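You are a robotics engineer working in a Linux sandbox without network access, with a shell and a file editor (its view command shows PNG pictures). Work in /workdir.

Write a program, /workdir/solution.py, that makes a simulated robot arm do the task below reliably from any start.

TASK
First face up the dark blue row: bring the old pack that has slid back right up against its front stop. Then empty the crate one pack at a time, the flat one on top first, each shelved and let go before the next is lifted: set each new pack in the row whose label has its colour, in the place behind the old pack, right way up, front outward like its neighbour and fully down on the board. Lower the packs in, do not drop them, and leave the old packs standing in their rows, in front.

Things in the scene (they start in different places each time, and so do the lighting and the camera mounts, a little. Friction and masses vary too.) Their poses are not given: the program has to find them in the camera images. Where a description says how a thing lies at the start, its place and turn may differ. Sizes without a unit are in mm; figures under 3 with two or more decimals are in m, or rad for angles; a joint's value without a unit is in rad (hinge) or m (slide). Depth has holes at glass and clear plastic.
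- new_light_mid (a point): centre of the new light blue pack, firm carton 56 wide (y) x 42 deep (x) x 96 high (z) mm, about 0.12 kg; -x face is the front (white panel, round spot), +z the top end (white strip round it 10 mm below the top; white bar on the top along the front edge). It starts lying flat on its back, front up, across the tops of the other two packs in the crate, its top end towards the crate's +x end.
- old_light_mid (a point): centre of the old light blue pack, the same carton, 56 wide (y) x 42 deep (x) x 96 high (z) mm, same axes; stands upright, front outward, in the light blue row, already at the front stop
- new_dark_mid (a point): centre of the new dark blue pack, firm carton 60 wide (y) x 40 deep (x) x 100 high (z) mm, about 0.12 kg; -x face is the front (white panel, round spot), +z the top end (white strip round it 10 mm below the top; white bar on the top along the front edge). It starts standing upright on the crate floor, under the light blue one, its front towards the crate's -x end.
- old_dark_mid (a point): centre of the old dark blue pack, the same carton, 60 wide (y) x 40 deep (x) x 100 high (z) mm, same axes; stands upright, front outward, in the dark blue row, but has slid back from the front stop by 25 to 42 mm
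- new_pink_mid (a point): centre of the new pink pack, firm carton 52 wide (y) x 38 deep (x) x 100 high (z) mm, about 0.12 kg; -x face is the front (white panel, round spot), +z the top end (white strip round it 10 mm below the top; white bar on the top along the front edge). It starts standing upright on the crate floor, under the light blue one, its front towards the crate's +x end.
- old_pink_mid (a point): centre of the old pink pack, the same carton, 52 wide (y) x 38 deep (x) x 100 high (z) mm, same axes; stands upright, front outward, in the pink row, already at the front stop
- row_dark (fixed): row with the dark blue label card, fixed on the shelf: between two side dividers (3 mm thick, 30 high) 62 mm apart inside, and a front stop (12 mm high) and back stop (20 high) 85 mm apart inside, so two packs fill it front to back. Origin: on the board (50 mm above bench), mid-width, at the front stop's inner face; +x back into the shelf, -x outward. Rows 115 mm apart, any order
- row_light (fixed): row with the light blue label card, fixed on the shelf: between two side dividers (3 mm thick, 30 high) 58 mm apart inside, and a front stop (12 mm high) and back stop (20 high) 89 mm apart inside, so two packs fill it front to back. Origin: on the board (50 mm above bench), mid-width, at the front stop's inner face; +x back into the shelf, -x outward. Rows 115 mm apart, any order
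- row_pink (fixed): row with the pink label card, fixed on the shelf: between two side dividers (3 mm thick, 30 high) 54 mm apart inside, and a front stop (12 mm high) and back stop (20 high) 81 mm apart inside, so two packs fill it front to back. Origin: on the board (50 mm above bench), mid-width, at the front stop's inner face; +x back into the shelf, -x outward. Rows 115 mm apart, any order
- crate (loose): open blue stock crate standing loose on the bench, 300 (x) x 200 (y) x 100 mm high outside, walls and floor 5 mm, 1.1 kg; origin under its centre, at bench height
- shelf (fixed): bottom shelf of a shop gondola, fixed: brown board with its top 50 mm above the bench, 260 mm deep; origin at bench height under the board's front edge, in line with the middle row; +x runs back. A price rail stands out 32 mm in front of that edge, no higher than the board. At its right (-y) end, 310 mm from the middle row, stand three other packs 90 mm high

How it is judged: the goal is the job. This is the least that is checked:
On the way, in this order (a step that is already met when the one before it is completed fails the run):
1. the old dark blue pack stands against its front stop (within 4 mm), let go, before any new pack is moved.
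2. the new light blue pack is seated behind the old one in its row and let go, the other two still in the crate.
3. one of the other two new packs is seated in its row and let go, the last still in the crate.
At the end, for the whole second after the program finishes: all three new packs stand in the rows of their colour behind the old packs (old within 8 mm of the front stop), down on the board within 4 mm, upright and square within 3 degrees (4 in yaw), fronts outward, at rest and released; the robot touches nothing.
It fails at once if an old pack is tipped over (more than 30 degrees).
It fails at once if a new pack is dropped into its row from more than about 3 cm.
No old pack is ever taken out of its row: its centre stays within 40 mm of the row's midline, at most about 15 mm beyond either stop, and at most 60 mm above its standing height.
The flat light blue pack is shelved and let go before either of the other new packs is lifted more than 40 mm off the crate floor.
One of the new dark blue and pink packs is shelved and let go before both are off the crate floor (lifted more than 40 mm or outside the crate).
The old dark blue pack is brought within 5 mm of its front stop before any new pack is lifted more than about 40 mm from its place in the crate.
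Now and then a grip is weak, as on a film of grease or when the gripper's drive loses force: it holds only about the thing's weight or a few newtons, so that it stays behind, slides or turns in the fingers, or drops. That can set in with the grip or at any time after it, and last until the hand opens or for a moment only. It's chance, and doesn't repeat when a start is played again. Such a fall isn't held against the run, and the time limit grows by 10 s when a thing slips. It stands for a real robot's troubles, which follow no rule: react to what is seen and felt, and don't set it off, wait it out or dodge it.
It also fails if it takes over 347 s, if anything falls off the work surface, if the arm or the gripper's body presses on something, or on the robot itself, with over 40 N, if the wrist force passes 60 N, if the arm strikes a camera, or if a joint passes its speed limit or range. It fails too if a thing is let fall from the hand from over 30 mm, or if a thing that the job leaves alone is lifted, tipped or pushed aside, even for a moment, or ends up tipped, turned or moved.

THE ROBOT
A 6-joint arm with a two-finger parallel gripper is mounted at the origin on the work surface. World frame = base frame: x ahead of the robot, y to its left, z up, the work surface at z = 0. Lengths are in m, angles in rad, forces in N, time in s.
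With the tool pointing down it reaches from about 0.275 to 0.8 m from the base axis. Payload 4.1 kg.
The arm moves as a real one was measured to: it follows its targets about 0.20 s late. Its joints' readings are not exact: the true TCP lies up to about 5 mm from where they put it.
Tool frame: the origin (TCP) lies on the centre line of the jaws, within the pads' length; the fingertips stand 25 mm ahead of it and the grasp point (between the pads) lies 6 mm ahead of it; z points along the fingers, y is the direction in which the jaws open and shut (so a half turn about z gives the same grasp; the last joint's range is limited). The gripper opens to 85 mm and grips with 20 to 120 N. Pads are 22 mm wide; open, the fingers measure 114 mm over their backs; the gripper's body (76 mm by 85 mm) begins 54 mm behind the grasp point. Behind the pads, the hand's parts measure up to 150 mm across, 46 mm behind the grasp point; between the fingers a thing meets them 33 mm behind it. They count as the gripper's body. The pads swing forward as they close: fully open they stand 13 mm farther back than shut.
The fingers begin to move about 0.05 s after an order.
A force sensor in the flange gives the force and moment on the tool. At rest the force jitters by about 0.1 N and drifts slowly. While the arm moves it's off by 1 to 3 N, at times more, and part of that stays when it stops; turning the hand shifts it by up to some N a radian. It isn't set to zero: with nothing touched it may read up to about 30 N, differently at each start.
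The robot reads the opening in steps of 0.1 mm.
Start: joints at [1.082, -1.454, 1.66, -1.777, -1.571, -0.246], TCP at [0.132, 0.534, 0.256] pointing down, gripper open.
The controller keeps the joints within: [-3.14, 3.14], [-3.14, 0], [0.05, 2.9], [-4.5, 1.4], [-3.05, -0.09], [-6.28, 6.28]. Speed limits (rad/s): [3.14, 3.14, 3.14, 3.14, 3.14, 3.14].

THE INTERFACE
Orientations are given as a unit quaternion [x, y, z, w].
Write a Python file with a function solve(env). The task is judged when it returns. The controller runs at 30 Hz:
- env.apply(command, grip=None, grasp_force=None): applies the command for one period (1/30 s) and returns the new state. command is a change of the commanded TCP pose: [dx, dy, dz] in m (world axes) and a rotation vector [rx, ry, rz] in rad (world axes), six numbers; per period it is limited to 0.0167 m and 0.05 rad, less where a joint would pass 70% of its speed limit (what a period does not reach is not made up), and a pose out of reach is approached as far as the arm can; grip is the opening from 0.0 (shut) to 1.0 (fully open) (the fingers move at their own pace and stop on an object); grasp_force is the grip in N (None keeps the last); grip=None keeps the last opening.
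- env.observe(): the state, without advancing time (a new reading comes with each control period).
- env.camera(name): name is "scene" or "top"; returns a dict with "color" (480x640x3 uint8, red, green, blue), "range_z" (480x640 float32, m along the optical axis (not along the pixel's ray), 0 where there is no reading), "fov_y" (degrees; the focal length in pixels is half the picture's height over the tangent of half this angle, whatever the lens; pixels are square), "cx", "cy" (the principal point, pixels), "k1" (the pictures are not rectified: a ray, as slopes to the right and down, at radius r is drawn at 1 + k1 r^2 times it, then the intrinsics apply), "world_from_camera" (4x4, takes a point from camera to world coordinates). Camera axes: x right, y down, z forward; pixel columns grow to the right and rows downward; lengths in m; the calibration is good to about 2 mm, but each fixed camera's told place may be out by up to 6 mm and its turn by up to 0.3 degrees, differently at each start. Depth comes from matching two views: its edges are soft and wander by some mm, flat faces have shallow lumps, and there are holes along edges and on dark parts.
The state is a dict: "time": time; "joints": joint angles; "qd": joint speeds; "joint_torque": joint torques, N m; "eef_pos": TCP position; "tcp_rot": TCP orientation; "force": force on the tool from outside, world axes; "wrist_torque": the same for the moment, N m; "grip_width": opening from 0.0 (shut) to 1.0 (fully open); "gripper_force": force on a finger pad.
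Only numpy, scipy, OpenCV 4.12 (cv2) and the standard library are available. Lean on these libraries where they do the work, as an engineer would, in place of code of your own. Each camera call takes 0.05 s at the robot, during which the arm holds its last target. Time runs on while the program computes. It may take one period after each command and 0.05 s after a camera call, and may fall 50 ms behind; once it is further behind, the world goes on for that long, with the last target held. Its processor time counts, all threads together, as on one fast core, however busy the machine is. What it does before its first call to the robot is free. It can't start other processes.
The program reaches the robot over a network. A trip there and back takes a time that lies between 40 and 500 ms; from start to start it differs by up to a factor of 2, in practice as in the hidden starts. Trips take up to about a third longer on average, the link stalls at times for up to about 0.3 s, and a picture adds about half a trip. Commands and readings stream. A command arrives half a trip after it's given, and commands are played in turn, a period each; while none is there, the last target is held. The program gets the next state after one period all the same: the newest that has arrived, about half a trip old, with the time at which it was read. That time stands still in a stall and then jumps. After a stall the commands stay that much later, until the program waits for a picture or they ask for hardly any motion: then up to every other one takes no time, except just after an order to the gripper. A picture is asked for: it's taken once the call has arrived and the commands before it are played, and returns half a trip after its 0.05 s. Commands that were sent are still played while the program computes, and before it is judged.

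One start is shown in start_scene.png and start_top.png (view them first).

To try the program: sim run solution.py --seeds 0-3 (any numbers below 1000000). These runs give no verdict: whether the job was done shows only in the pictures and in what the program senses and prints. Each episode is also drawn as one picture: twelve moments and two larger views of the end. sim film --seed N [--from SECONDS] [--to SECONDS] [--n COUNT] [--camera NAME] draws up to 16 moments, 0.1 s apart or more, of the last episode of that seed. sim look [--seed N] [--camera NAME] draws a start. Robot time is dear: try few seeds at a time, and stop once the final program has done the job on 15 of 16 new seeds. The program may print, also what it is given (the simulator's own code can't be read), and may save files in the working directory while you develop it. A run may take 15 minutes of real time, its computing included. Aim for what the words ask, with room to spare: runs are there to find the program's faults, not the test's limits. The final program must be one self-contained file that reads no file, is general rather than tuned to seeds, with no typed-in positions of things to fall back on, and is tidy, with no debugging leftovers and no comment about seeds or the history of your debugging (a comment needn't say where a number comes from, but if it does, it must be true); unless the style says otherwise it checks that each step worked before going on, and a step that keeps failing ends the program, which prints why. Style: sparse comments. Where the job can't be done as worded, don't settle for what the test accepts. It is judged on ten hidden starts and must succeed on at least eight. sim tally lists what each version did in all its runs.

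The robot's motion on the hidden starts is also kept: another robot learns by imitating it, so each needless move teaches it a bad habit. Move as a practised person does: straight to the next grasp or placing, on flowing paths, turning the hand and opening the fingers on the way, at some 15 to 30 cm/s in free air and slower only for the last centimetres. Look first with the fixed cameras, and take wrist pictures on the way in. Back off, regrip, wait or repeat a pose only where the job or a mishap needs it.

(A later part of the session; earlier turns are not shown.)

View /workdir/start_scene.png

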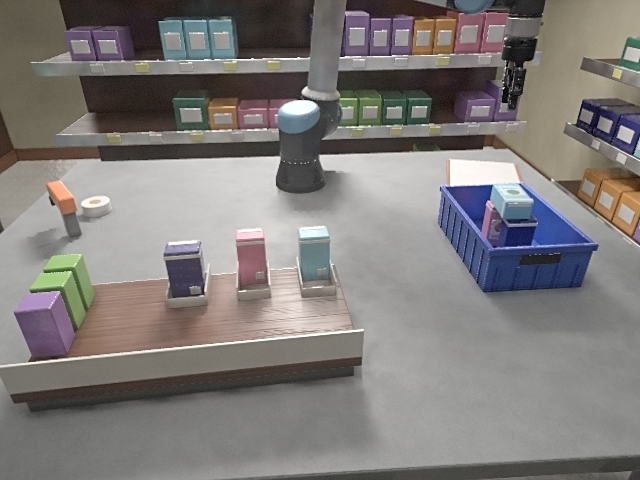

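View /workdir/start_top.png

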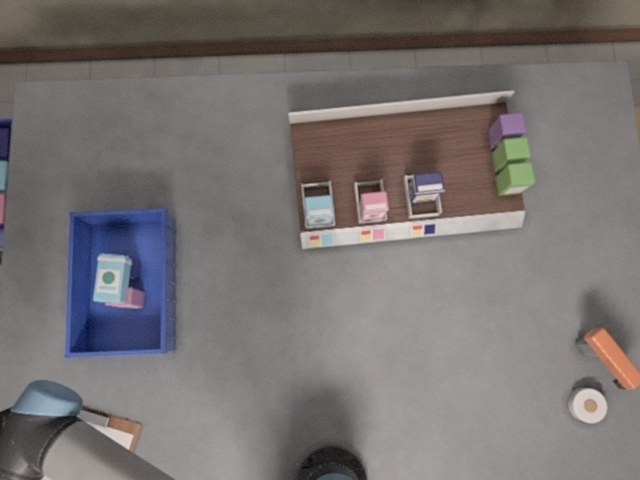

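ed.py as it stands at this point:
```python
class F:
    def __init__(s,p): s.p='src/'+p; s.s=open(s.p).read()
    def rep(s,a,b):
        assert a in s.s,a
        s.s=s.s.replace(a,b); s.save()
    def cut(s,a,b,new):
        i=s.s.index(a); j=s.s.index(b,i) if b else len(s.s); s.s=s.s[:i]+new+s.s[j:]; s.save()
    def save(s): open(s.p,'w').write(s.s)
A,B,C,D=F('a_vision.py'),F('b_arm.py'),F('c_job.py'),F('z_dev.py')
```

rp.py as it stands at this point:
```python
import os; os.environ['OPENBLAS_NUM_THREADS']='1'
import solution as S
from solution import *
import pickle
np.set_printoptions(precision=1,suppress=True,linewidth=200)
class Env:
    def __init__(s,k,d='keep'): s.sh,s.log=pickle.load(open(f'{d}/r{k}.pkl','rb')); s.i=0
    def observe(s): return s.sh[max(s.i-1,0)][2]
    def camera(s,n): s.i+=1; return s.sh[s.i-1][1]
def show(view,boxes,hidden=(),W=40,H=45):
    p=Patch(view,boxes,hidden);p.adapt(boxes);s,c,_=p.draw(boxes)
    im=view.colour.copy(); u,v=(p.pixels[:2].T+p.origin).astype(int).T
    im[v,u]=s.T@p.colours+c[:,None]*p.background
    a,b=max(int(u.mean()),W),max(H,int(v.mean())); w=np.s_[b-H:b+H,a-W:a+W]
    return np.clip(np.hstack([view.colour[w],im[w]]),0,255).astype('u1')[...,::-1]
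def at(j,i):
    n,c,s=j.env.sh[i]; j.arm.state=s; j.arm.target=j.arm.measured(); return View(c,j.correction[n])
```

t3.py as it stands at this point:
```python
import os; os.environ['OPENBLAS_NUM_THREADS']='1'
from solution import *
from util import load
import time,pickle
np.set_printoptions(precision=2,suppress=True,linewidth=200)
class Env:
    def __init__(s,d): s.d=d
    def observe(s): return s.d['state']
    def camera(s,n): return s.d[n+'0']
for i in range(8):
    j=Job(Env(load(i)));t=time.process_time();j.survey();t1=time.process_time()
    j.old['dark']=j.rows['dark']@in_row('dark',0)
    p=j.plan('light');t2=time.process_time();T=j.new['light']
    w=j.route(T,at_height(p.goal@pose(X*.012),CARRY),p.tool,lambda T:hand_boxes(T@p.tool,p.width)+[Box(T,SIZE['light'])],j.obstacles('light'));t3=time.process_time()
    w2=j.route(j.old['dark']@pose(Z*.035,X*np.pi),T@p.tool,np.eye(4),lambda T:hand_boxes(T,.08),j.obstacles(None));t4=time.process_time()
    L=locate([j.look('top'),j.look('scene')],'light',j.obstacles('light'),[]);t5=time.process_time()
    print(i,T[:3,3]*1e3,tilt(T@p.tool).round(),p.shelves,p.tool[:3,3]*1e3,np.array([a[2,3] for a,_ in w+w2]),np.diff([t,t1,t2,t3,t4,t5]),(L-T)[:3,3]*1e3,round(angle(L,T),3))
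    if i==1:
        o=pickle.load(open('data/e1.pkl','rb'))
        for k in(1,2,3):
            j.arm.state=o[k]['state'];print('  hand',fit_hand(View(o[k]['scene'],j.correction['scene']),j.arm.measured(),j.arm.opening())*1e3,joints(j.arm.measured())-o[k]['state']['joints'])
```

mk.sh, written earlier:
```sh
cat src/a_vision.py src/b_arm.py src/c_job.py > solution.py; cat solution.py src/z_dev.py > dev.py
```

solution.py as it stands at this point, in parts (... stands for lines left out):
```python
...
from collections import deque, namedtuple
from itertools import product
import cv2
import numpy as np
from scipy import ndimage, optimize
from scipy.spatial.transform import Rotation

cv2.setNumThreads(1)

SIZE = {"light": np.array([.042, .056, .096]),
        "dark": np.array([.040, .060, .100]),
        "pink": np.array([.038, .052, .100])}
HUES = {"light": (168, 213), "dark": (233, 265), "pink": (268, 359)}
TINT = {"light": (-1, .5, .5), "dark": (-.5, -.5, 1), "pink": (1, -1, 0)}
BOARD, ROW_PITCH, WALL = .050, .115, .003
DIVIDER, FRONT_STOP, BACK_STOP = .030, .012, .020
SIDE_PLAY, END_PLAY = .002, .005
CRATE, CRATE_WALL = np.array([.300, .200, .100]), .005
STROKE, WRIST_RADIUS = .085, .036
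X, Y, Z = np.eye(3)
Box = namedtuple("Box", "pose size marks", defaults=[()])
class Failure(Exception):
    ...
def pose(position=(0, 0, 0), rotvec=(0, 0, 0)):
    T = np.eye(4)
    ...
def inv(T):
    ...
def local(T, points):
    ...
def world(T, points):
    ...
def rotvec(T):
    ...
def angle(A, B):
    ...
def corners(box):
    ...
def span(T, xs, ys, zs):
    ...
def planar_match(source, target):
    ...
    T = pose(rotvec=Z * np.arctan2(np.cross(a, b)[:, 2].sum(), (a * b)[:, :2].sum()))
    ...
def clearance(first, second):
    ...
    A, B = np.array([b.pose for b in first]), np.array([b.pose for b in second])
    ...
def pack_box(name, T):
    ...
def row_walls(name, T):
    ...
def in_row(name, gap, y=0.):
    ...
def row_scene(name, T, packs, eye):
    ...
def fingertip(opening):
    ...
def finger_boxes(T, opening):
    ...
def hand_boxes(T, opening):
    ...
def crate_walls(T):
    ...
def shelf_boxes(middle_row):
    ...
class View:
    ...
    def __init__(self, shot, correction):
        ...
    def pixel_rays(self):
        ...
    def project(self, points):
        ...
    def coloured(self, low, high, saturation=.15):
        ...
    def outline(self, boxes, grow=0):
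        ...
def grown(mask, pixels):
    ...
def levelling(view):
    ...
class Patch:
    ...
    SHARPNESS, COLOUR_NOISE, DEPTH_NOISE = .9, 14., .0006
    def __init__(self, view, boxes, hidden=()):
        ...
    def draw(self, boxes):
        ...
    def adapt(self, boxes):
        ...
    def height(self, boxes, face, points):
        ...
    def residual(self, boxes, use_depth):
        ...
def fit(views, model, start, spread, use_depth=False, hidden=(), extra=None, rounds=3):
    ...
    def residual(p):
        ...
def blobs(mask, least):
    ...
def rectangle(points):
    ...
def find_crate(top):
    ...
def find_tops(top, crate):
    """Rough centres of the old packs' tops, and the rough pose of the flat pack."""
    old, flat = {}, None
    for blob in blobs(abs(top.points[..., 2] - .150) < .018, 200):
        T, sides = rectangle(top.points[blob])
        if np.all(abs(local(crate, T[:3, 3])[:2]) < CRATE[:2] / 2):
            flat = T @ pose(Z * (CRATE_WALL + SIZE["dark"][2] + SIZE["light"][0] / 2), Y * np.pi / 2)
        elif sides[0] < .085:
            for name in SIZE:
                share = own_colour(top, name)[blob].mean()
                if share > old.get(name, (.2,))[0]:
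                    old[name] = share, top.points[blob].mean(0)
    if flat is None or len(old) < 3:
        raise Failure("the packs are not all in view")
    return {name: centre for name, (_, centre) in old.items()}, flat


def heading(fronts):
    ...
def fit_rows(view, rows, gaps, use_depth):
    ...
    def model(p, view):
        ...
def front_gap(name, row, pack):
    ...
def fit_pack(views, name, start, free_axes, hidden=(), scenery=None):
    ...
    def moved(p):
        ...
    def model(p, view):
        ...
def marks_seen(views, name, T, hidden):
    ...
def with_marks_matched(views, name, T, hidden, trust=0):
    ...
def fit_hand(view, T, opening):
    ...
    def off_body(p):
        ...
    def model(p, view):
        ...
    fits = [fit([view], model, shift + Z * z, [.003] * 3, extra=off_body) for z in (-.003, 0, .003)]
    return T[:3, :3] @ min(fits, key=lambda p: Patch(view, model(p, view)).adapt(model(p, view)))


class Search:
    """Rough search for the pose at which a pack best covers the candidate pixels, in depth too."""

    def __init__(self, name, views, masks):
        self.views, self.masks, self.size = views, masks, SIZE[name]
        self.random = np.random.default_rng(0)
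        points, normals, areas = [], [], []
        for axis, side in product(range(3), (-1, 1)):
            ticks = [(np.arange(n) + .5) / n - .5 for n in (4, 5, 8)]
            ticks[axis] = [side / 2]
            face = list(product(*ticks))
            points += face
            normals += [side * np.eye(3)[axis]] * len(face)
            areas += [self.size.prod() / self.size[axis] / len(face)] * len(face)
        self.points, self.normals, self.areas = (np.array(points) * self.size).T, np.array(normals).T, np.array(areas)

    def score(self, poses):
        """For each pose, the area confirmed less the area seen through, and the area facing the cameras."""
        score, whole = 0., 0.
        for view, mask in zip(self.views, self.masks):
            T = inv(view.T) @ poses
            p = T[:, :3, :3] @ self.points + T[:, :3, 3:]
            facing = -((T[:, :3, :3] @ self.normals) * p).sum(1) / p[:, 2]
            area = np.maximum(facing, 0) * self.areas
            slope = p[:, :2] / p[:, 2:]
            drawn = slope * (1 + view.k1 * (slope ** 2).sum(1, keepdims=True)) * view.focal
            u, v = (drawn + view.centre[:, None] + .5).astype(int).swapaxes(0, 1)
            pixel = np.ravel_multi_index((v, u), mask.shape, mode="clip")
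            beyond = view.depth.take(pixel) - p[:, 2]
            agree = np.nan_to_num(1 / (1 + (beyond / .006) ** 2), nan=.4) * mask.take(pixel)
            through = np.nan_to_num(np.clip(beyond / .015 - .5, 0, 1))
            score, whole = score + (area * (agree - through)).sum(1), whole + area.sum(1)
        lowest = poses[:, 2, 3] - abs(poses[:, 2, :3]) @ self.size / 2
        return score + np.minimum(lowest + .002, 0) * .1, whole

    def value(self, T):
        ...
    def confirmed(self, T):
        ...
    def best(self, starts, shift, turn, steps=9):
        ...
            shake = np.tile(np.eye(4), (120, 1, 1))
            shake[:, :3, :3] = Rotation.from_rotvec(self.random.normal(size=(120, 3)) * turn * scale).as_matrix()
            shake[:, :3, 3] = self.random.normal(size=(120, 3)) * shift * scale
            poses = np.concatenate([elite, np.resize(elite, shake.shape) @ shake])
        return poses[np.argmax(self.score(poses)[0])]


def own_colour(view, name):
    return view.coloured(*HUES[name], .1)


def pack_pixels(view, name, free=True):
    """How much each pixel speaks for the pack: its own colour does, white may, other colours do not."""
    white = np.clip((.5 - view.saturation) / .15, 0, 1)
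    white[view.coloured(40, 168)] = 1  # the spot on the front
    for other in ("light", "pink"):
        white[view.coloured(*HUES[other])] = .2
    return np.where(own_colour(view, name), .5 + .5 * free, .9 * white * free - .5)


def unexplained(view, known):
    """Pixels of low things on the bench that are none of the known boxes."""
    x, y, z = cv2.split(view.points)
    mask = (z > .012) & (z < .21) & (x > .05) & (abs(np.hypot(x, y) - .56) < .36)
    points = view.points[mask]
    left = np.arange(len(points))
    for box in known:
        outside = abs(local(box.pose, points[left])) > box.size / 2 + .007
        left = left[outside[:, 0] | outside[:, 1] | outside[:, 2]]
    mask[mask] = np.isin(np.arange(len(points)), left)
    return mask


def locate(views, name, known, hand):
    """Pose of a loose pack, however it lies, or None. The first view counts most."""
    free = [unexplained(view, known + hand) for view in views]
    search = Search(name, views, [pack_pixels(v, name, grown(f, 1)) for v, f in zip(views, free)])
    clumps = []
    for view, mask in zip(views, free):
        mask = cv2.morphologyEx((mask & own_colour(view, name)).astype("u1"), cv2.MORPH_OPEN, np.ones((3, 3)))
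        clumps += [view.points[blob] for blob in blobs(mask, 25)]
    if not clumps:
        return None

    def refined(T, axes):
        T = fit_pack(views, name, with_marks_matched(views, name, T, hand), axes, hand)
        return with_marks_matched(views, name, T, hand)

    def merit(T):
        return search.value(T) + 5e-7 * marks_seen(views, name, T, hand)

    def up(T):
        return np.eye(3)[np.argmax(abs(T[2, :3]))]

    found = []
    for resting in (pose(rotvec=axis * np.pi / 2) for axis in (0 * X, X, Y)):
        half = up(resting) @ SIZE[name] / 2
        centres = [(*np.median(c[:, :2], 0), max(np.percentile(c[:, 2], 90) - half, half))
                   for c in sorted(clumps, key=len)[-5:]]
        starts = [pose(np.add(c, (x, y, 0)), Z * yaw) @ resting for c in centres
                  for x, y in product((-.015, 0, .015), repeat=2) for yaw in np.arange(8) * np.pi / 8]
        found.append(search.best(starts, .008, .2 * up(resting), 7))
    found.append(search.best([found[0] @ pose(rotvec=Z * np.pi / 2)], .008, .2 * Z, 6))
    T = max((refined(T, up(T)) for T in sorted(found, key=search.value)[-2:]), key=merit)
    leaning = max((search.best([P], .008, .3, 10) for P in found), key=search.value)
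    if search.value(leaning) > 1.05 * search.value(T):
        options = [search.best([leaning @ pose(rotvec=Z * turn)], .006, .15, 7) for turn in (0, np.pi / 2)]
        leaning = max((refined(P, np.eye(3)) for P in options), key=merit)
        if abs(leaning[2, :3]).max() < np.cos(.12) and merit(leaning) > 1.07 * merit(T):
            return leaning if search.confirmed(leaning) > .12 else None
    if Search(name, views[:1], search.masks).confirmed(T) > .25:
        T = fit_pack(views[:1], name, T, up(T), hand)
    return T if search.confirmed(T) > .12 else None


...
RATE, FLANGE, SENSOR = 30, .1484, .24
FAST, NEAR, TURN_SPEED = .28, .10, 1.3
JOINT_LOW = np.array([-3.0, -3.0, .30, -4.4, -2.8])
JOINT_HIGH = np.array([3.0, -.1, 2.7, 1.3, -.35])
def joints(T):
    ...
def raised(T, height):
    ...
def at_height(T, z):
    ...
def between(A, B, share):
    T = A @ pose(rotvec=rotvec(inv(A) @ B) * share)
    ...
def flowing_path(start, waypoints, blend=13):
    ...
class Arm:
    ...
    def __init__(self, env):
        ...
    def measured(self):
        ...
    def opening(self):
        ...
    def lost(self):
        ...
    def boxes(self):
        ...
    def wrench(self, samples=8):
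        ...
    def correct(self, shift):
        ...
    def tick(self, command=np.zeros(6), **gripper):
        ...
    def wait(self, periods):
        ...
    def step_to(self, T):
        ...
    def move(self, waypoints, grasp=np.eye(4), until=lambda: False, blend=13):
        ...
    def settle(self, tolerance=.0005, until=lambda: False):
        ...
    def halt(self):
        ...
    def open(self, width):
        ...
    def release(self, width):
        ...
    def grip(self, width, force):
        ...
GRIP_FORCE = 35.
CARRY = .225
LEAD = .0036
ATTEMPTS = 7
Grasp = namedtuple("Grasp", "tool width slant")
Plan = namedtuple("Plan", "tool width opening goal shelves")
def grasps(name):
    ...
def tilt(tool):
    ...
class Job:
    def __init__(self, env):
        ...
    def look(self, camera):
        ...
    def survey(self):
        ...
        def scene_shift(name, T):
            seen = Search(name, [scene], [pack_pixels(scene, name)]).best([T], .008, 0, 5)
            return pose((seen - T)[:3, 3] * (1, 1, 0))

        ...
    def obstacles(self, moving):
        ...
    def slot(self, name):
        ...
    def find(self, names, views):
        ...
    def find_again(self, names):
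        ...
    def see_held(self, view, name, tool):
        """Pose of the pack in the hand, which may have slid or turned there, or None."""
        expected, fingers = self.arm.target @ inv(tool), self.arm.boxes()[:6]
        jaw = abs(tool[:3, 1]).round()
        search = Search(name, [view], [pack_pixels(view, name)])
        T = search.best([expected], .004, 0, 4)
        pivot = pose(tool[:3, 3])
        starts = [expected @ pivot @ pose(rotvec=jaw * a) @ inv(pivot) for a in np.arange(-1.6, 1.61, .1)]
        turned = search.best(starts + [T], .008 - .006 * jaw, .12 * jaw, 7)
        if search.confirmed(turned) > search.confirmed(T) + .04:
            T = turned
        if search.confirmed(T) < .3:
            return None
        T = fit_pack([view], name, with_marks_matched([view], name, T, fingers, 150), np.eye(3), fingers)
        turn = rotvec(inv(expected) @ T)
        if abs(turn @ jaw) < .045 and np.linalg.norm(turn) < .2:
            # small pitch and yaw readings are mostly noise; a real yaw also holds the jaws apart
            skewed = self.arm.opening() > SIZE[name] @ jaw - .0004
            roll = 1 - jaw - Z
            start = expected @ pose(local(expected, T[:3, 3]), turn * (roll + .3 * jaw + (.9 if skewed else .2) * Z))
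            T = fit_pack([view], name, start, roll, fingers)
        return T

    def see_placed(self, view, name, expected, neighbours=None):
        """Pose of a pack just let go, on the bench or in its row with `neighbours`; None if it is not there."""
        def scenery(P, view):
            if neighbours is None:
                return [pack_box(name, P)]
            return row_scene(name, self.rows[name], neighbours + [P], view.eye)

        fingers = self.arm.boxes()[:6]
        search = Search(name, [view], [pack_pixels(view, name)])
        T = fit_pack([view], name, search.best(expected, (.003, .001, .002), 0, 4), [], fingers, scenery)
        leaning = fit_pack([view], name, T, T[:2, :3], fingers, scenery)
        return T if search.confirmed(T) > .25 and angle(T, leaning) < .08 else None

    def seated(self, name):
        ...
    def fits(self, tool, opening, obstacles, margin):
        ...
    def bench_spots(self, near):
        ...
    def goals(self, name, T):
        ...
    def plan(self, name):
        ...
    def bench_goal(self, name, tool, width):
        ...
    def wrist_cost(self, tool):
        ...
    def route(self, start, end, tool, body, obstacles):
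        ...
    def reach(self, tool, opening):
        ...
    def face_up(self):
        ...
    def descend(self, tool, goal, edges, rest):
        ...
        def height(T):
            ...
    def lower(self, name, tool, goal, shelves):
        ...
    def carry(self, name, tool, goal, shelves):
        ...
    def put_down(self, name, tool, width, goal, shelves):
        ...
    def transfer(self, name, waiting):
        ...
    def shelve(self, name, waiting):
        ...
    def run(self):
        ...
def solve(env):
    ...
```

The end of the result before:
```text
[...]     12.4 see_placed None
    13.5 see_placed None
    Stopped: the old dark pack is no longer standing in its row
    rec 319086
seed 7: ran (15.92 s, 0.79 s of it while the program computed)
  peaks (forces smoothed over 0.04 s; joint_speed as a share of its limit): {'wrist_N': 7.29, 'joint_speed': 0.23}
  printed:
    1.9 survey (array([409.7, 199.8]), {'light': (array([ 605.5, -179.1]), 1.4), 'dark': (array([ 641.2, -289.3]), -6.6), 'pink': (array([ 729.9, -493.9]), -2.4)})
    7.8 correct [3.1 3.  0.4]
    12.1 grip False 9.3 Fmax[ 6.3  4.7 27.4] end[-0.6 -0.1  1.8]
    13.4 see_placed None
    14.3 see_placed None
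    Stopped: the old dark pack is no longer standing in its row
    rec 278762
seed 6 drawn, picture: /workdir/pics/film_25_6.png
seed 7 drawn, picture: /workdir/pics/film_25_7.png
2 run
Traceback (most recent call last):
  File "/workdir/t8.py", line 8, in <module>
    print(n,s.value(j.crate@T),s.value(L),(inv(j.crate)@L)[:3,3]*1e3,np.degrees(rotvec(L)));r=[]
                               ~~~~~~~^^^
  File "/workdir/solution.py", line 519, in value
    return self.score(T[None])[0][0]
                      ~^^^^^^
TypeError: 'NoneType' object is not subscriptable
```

```bash
cd /workdir; mkdir -p k3; cp data/r281966.pkl k3/; python3 - <<'E'
from ed import *
A.rep('''HUES = {"light": (168, 213), "dark": (233, 265), "pink": (268, 359)}
''','''HUES = {"light": (168, 210), "dark": (233, 263), "pink": (305, 359)}
HUES_IN_CRATE = {"light": (168, 218), "dark": (218, 275), "pink": (266, 359)}
''')
A.cut("def own_colour","\n\ndef unexplained",'''def own_colour(view, name):
    return view.coloured(*HUES[name], .1)


def pack_pixels(view, name, free=True):
    """How much each pixel speaks for a plain part of the pack, and for a part that may bear a mark."""
    plain = np.where(own_colour(view, name), 1., .85 * view.coloured(*HUES_IN_CRATE[name], .1))
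    white = np.clip((.5 - view.saturation) / .15, 0, 1)
    white[view.coloured(40, 168)] = 1  # the spot on the front
    white[view.coloured(*HUES["light"]) | view.coloured(*HUES["pink"])] = 0
    return np.array([np.maximum(plain, share * white) for share in (.45, .9)]) * (.5 + free) - .5
''')
A.rep('''    def __init__(self, name, views, masks):
        self.views, self.masks, self.size = views, masks, SIZE[name]''','''    def __init__(self, name, views, free=(True, True)):
        self.views, self.size = views, SIZE[name]
        self.masks = [pack_pixels(view, name, mask) for view, mask in zip(views, free)]''')
A.rep('''        self.points, self.normals, self.areas =''','''        x, _, z = abs(np.array(points)).T
        self.marked = ((x == .5) & (z < .3) | (z > .4) & ((z < .5) | (x > .25))).astype(int)
        self.points, self.normals, self.areas =''')
A.rep("np.ravel_multi_index((v, u), mask.shape,","np.ravel_multi_index((v, u), view.depth.shape,")
A.rep("mask.take(pixel)","mask.take(pixel + self.marked * view.depth.size)")
A.rep("            score, whole = score + (area * (agree - through)).sum(1), whole + area.sum(1)\n","            score += (area * (agree - through)).sum(1)\n            whole += np.where(beyond < -.02, .2 * area, area).sum(1)\n")
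A.rep("and the area facing the cameras","and the area that should be in sight")
A.rep("[pack_pixels(v, name, grown(f, 1)) for v, f in zip(views, free)]","[grown(mask, 2) for mask in free]")
A.rep("Search(name, views[:1], search.masks).confirmed(T) > .25","Search(name, views[:1]).value(T) > .0008")
A.rep('''        mask = cv2.morphologyEx((mask & own_colour(view, name)).astype("u1"), cv2.MORPH_OPEN, np.ones((3, 3)))
        clumps += [view.points[blob] for blob in blobs(mask, 25)]''','''        mask = (mask & view.coloured(*HUES_IN_CRATE[name], .1)).astype("u1")
        clumps += [view.points[blob] for blob in blobs(cv2.morphologyEx(mask, cv2.MORPH_OPEN, np.ones((5, 5))), 30)]''')
A.rep("> .12 else","> .25 else")
A.rep('''        raise Failure("the packs are not all in view")
''','''        raise Failure("the packs are not all in view")
    centres = sorted((centre for _, centre in old.values()), key=lambda p: p[1])
    if abs(np.diff(centres, axis=0)[:, 1] - ROW_PITCH).max() > .02:
        raise Failure("the old packs are not seen a row apart")
''')
import re
C.s=C.s.replace(", [pack_pixels(view, name)])",")").replace(", [pack_pixels(scene, name)])",")");C.save()
E
sh mk.sh; grep -n "Search(" solution.py; cat > t9.py <<'E'
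from rp import *
import glob,sys,time
from multiprocessing import Pool
def wire(v,n,T):
    im=cv2.resize(np.ascontiguousarray(v.shot['color'][...,::-1]),None,fx=2,fy=2,interpolation=cv2.INTER_CUBIC)
    B=[pack_box(n,T)];p=Patch(v,B)
    for q,f in zip(p.quads,p.is_face): cv2.polylines(im,[((v.project(world(T,q))*2+.5)*16).astype('i4')],True,(0,255,0) if f else (0,0,255),1,cv2.LINE_AA,4)
    a,b=(v.project(T[:3,3])*2).astype(int);return cv2.copyMakeBorder(im,80,80,80,80,0)[b:b+160,a:a+160]
def one(f):
    d,k=f[:-4].split('/r');j=Job(Env(k,d));j.survey();j.old['dark']=j.rows['dark']@in_row('dark',0);sh=j.env.sh;out=[];ims=[]
    for i in range(2,len(sh)):
        if sh[i][0]!='top':continue
        m=min((x for x in(i-1,i+1) if x<len(sh)),key=lambda x:abs(sh[x][2]['time']-sh[i][2]['time']))
        V=[at(j,i),at(j,m)];j.new={};t=time.process_time();j.find(list(SIZE),V);t=time.process_time()-t;s=f'{f} {i} {t:.1f}s'
        for n in SIZE:
            if n in j.new:
                T=inv(j.crate)@j.new[n];s+=f" | {n} {(T[:3,3]*1e3).astype(int)} {np.degrees(rotvec(T)).round().astype(int)} {Search(n,V).confirmed(j.new[n]):.2f}"
                if T[2,2]<.99 : ims.append(np.hstack([wire(v,n,j.new[n]) for v in V]))
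            else: s+=f' | {n} None'
        out.append(s)
    return out,ims
if __name__=='__main__':
    R=Pool(4).map(one,sys.argv[1:]);ims=sum((r[1] for r in R),[])
    print('\n'.join(sum((r[0] for r in R),[])))
    if ims:
        while len(ims)%6: ims.append(ims[0]*0)
        cv2.imwrite('o.png',np.vstack([np.hstack(ims[i:i+6]) for i in range(0,len(ims),6)]))
E
python3 t3.py | grep -v hand | sed 's/.*\] \[\(.*\] \[.*\]\)/\1/'; python3 t9.py keep/*.pkl k2/*.pkl k3/*.pkl
```

```text
574:    search = Search(name, views, [grown(mask, 2) for mask in free])
608:    if Search(name, views[:1]).value(T) > .0008:
815:            seen = Search(name, [scene]).best([T], .008, 0, 5)
876:        search = Search(name, [view])
903:        search = Search(name, [view])
0.48 0.08 0.01 0.02 0.44] [ 0.09 -0.15  0.25] 0.001
0.43 0.07 0.01 0.01 0.49] [-0.3   0.98  0.41] 0.0
0.44 0.08 0.02 0.02 0.49] [ 0.65 -0.24 -0.23] 0.003
0.43 0.08 0.02 0.02 0.51] [ 0.27  0.12 -0.36] 0.001
0.44 0.07 0.01 0.01 0.46] [ 0.22 -0.44 -0.03] 0.007
0.39 0.08 0.01 0.01 0.47] [0.03 0.04 1.82] 0.004
0.4  0.08 0.02 0.02 0.45] [ 0.06  0.02 -0.1 ] 0.002
0.46 0.08 0.01 0.02 0.48] [ 0.09  0.28 -0.66] 0.005
keep/r283022.pkl 5 1.3s | light None | dark None | pink [28 -4 53] [   0    0 -177] 0.28
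keep/r291919.pkl 5 1.3s | light None | dark [-32  -2  55] [0 0 1] 0.34 | pink None
keep/r293395.pkl 5 1.5s | light None | dark [-31   6  55] [0 0 0] 0.41 | pink [27  5 53] [   0    0 -177] 0.49
keep/r306425.pkl 5 1.4s | light None | dark [-26  -6  53] [ 0  0 -2] 0.49 | pink [34  9 52] [   0    0 -178] 0.42
k2/r281966.pkl 6 1.5s | light [  -2 -232   48] [  0   0 -14] 0.49 | dark [-32  11  51] [ 0  0 -1] 0.39 | pink None
k2/r281966.pkl 11 1.4s | light [  71 -634   96] [180  -9   0] 0.51 | dark [-36   9  54] [0 0 0] 0.33 | pink [  98 -404  117] [ -1 -18  -5] 0.75
k2/r281966.pkl 13 1.5s | light [  70 -637   98] [  0   0 176] 0.51 | dark [-32  10  53] [ 0  0 -1] 0.42 | pink [  98 -404  117] [ -1 -17  -5] 0.66
k2/r283022.pkl 5 1.3s | light None | dark None | pink [28 -4 53] [   0    0 -177] 0.28
k2/r291919.pkl 5 1.4s | light None | dark [-32  -2  55] [0 0 1] 0.34 | pink None
k2/r293395.pkl 5 1.5s | light None | dark [-31   6  54] [0 0 0] 0.44 | pink [28  7 54] [   0    0 -175] 0.43
k2/r299472.pkl 5 1.4s | light None | dark [-31   0  54] [0 0 0] 0.26 | pink [31 10 53] [   0    0 -180] 0.30
k2/r306425.pkl 5 1.4s | light [-310 -216  168] [90 49 22] 0.47 | dark [-26  -6  53] [ 0  0 -2] 0.46 | pink [35  6 52] [   0    0 -177] 0.47
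k2/r306425.pkl 7 1.3s | light [ 154 -614   96] [ 0  0 -3] 0.57 | dark [-35 -13  54] [   0    0 -103] 0.50 | pink [37  5 56] [   0    0 -176] 0.44
k2/r306425.pkl 9 1.3s | light [ 154 -614   95] [ 0  0 -3] 0.56 | dark [-26  -8  53] [ 0  0 -1] 0.46 | pink [35  7 50] [   0    0 -177] 0.42
k2/r306425.pkl 11 1.3s | light [ 154 -614   96] [ 0  0 -3] 0.52 | dark [-34  -8  54] [   0    0 -104] 0.44 | pink [36  5 56] [   0    0 -176] 0.47
k2/r306425.pkl 13 1.3s | light [ 154 -614   96] [ 0  0 -3] 0.59 | dark [-25  -3  52] [ 0  0 -2] 0.45 | pink [35  6 53] [   0    0 -177] 0.44
k3/r281966.pkl 8 1.6s | light [  70 -634   97] [ 0  0 -7] 0.60 | dark [-32  11  51] [ 0  0 -1] 0.42 | pink None
k3/r281966.pkl 9 1.7s | light [  69 -637   98] [ 0  0 -5] 0.55 | dark [-33  10  53] [ 0  0 -1] 0.41 | pink None
k3/r281966.pkl 11 1.5s | light [  69 -637   98] [ 0  0 -5] 0.48 | dark [-34   9  55] [0 0 1] 0.33 | pink None
```

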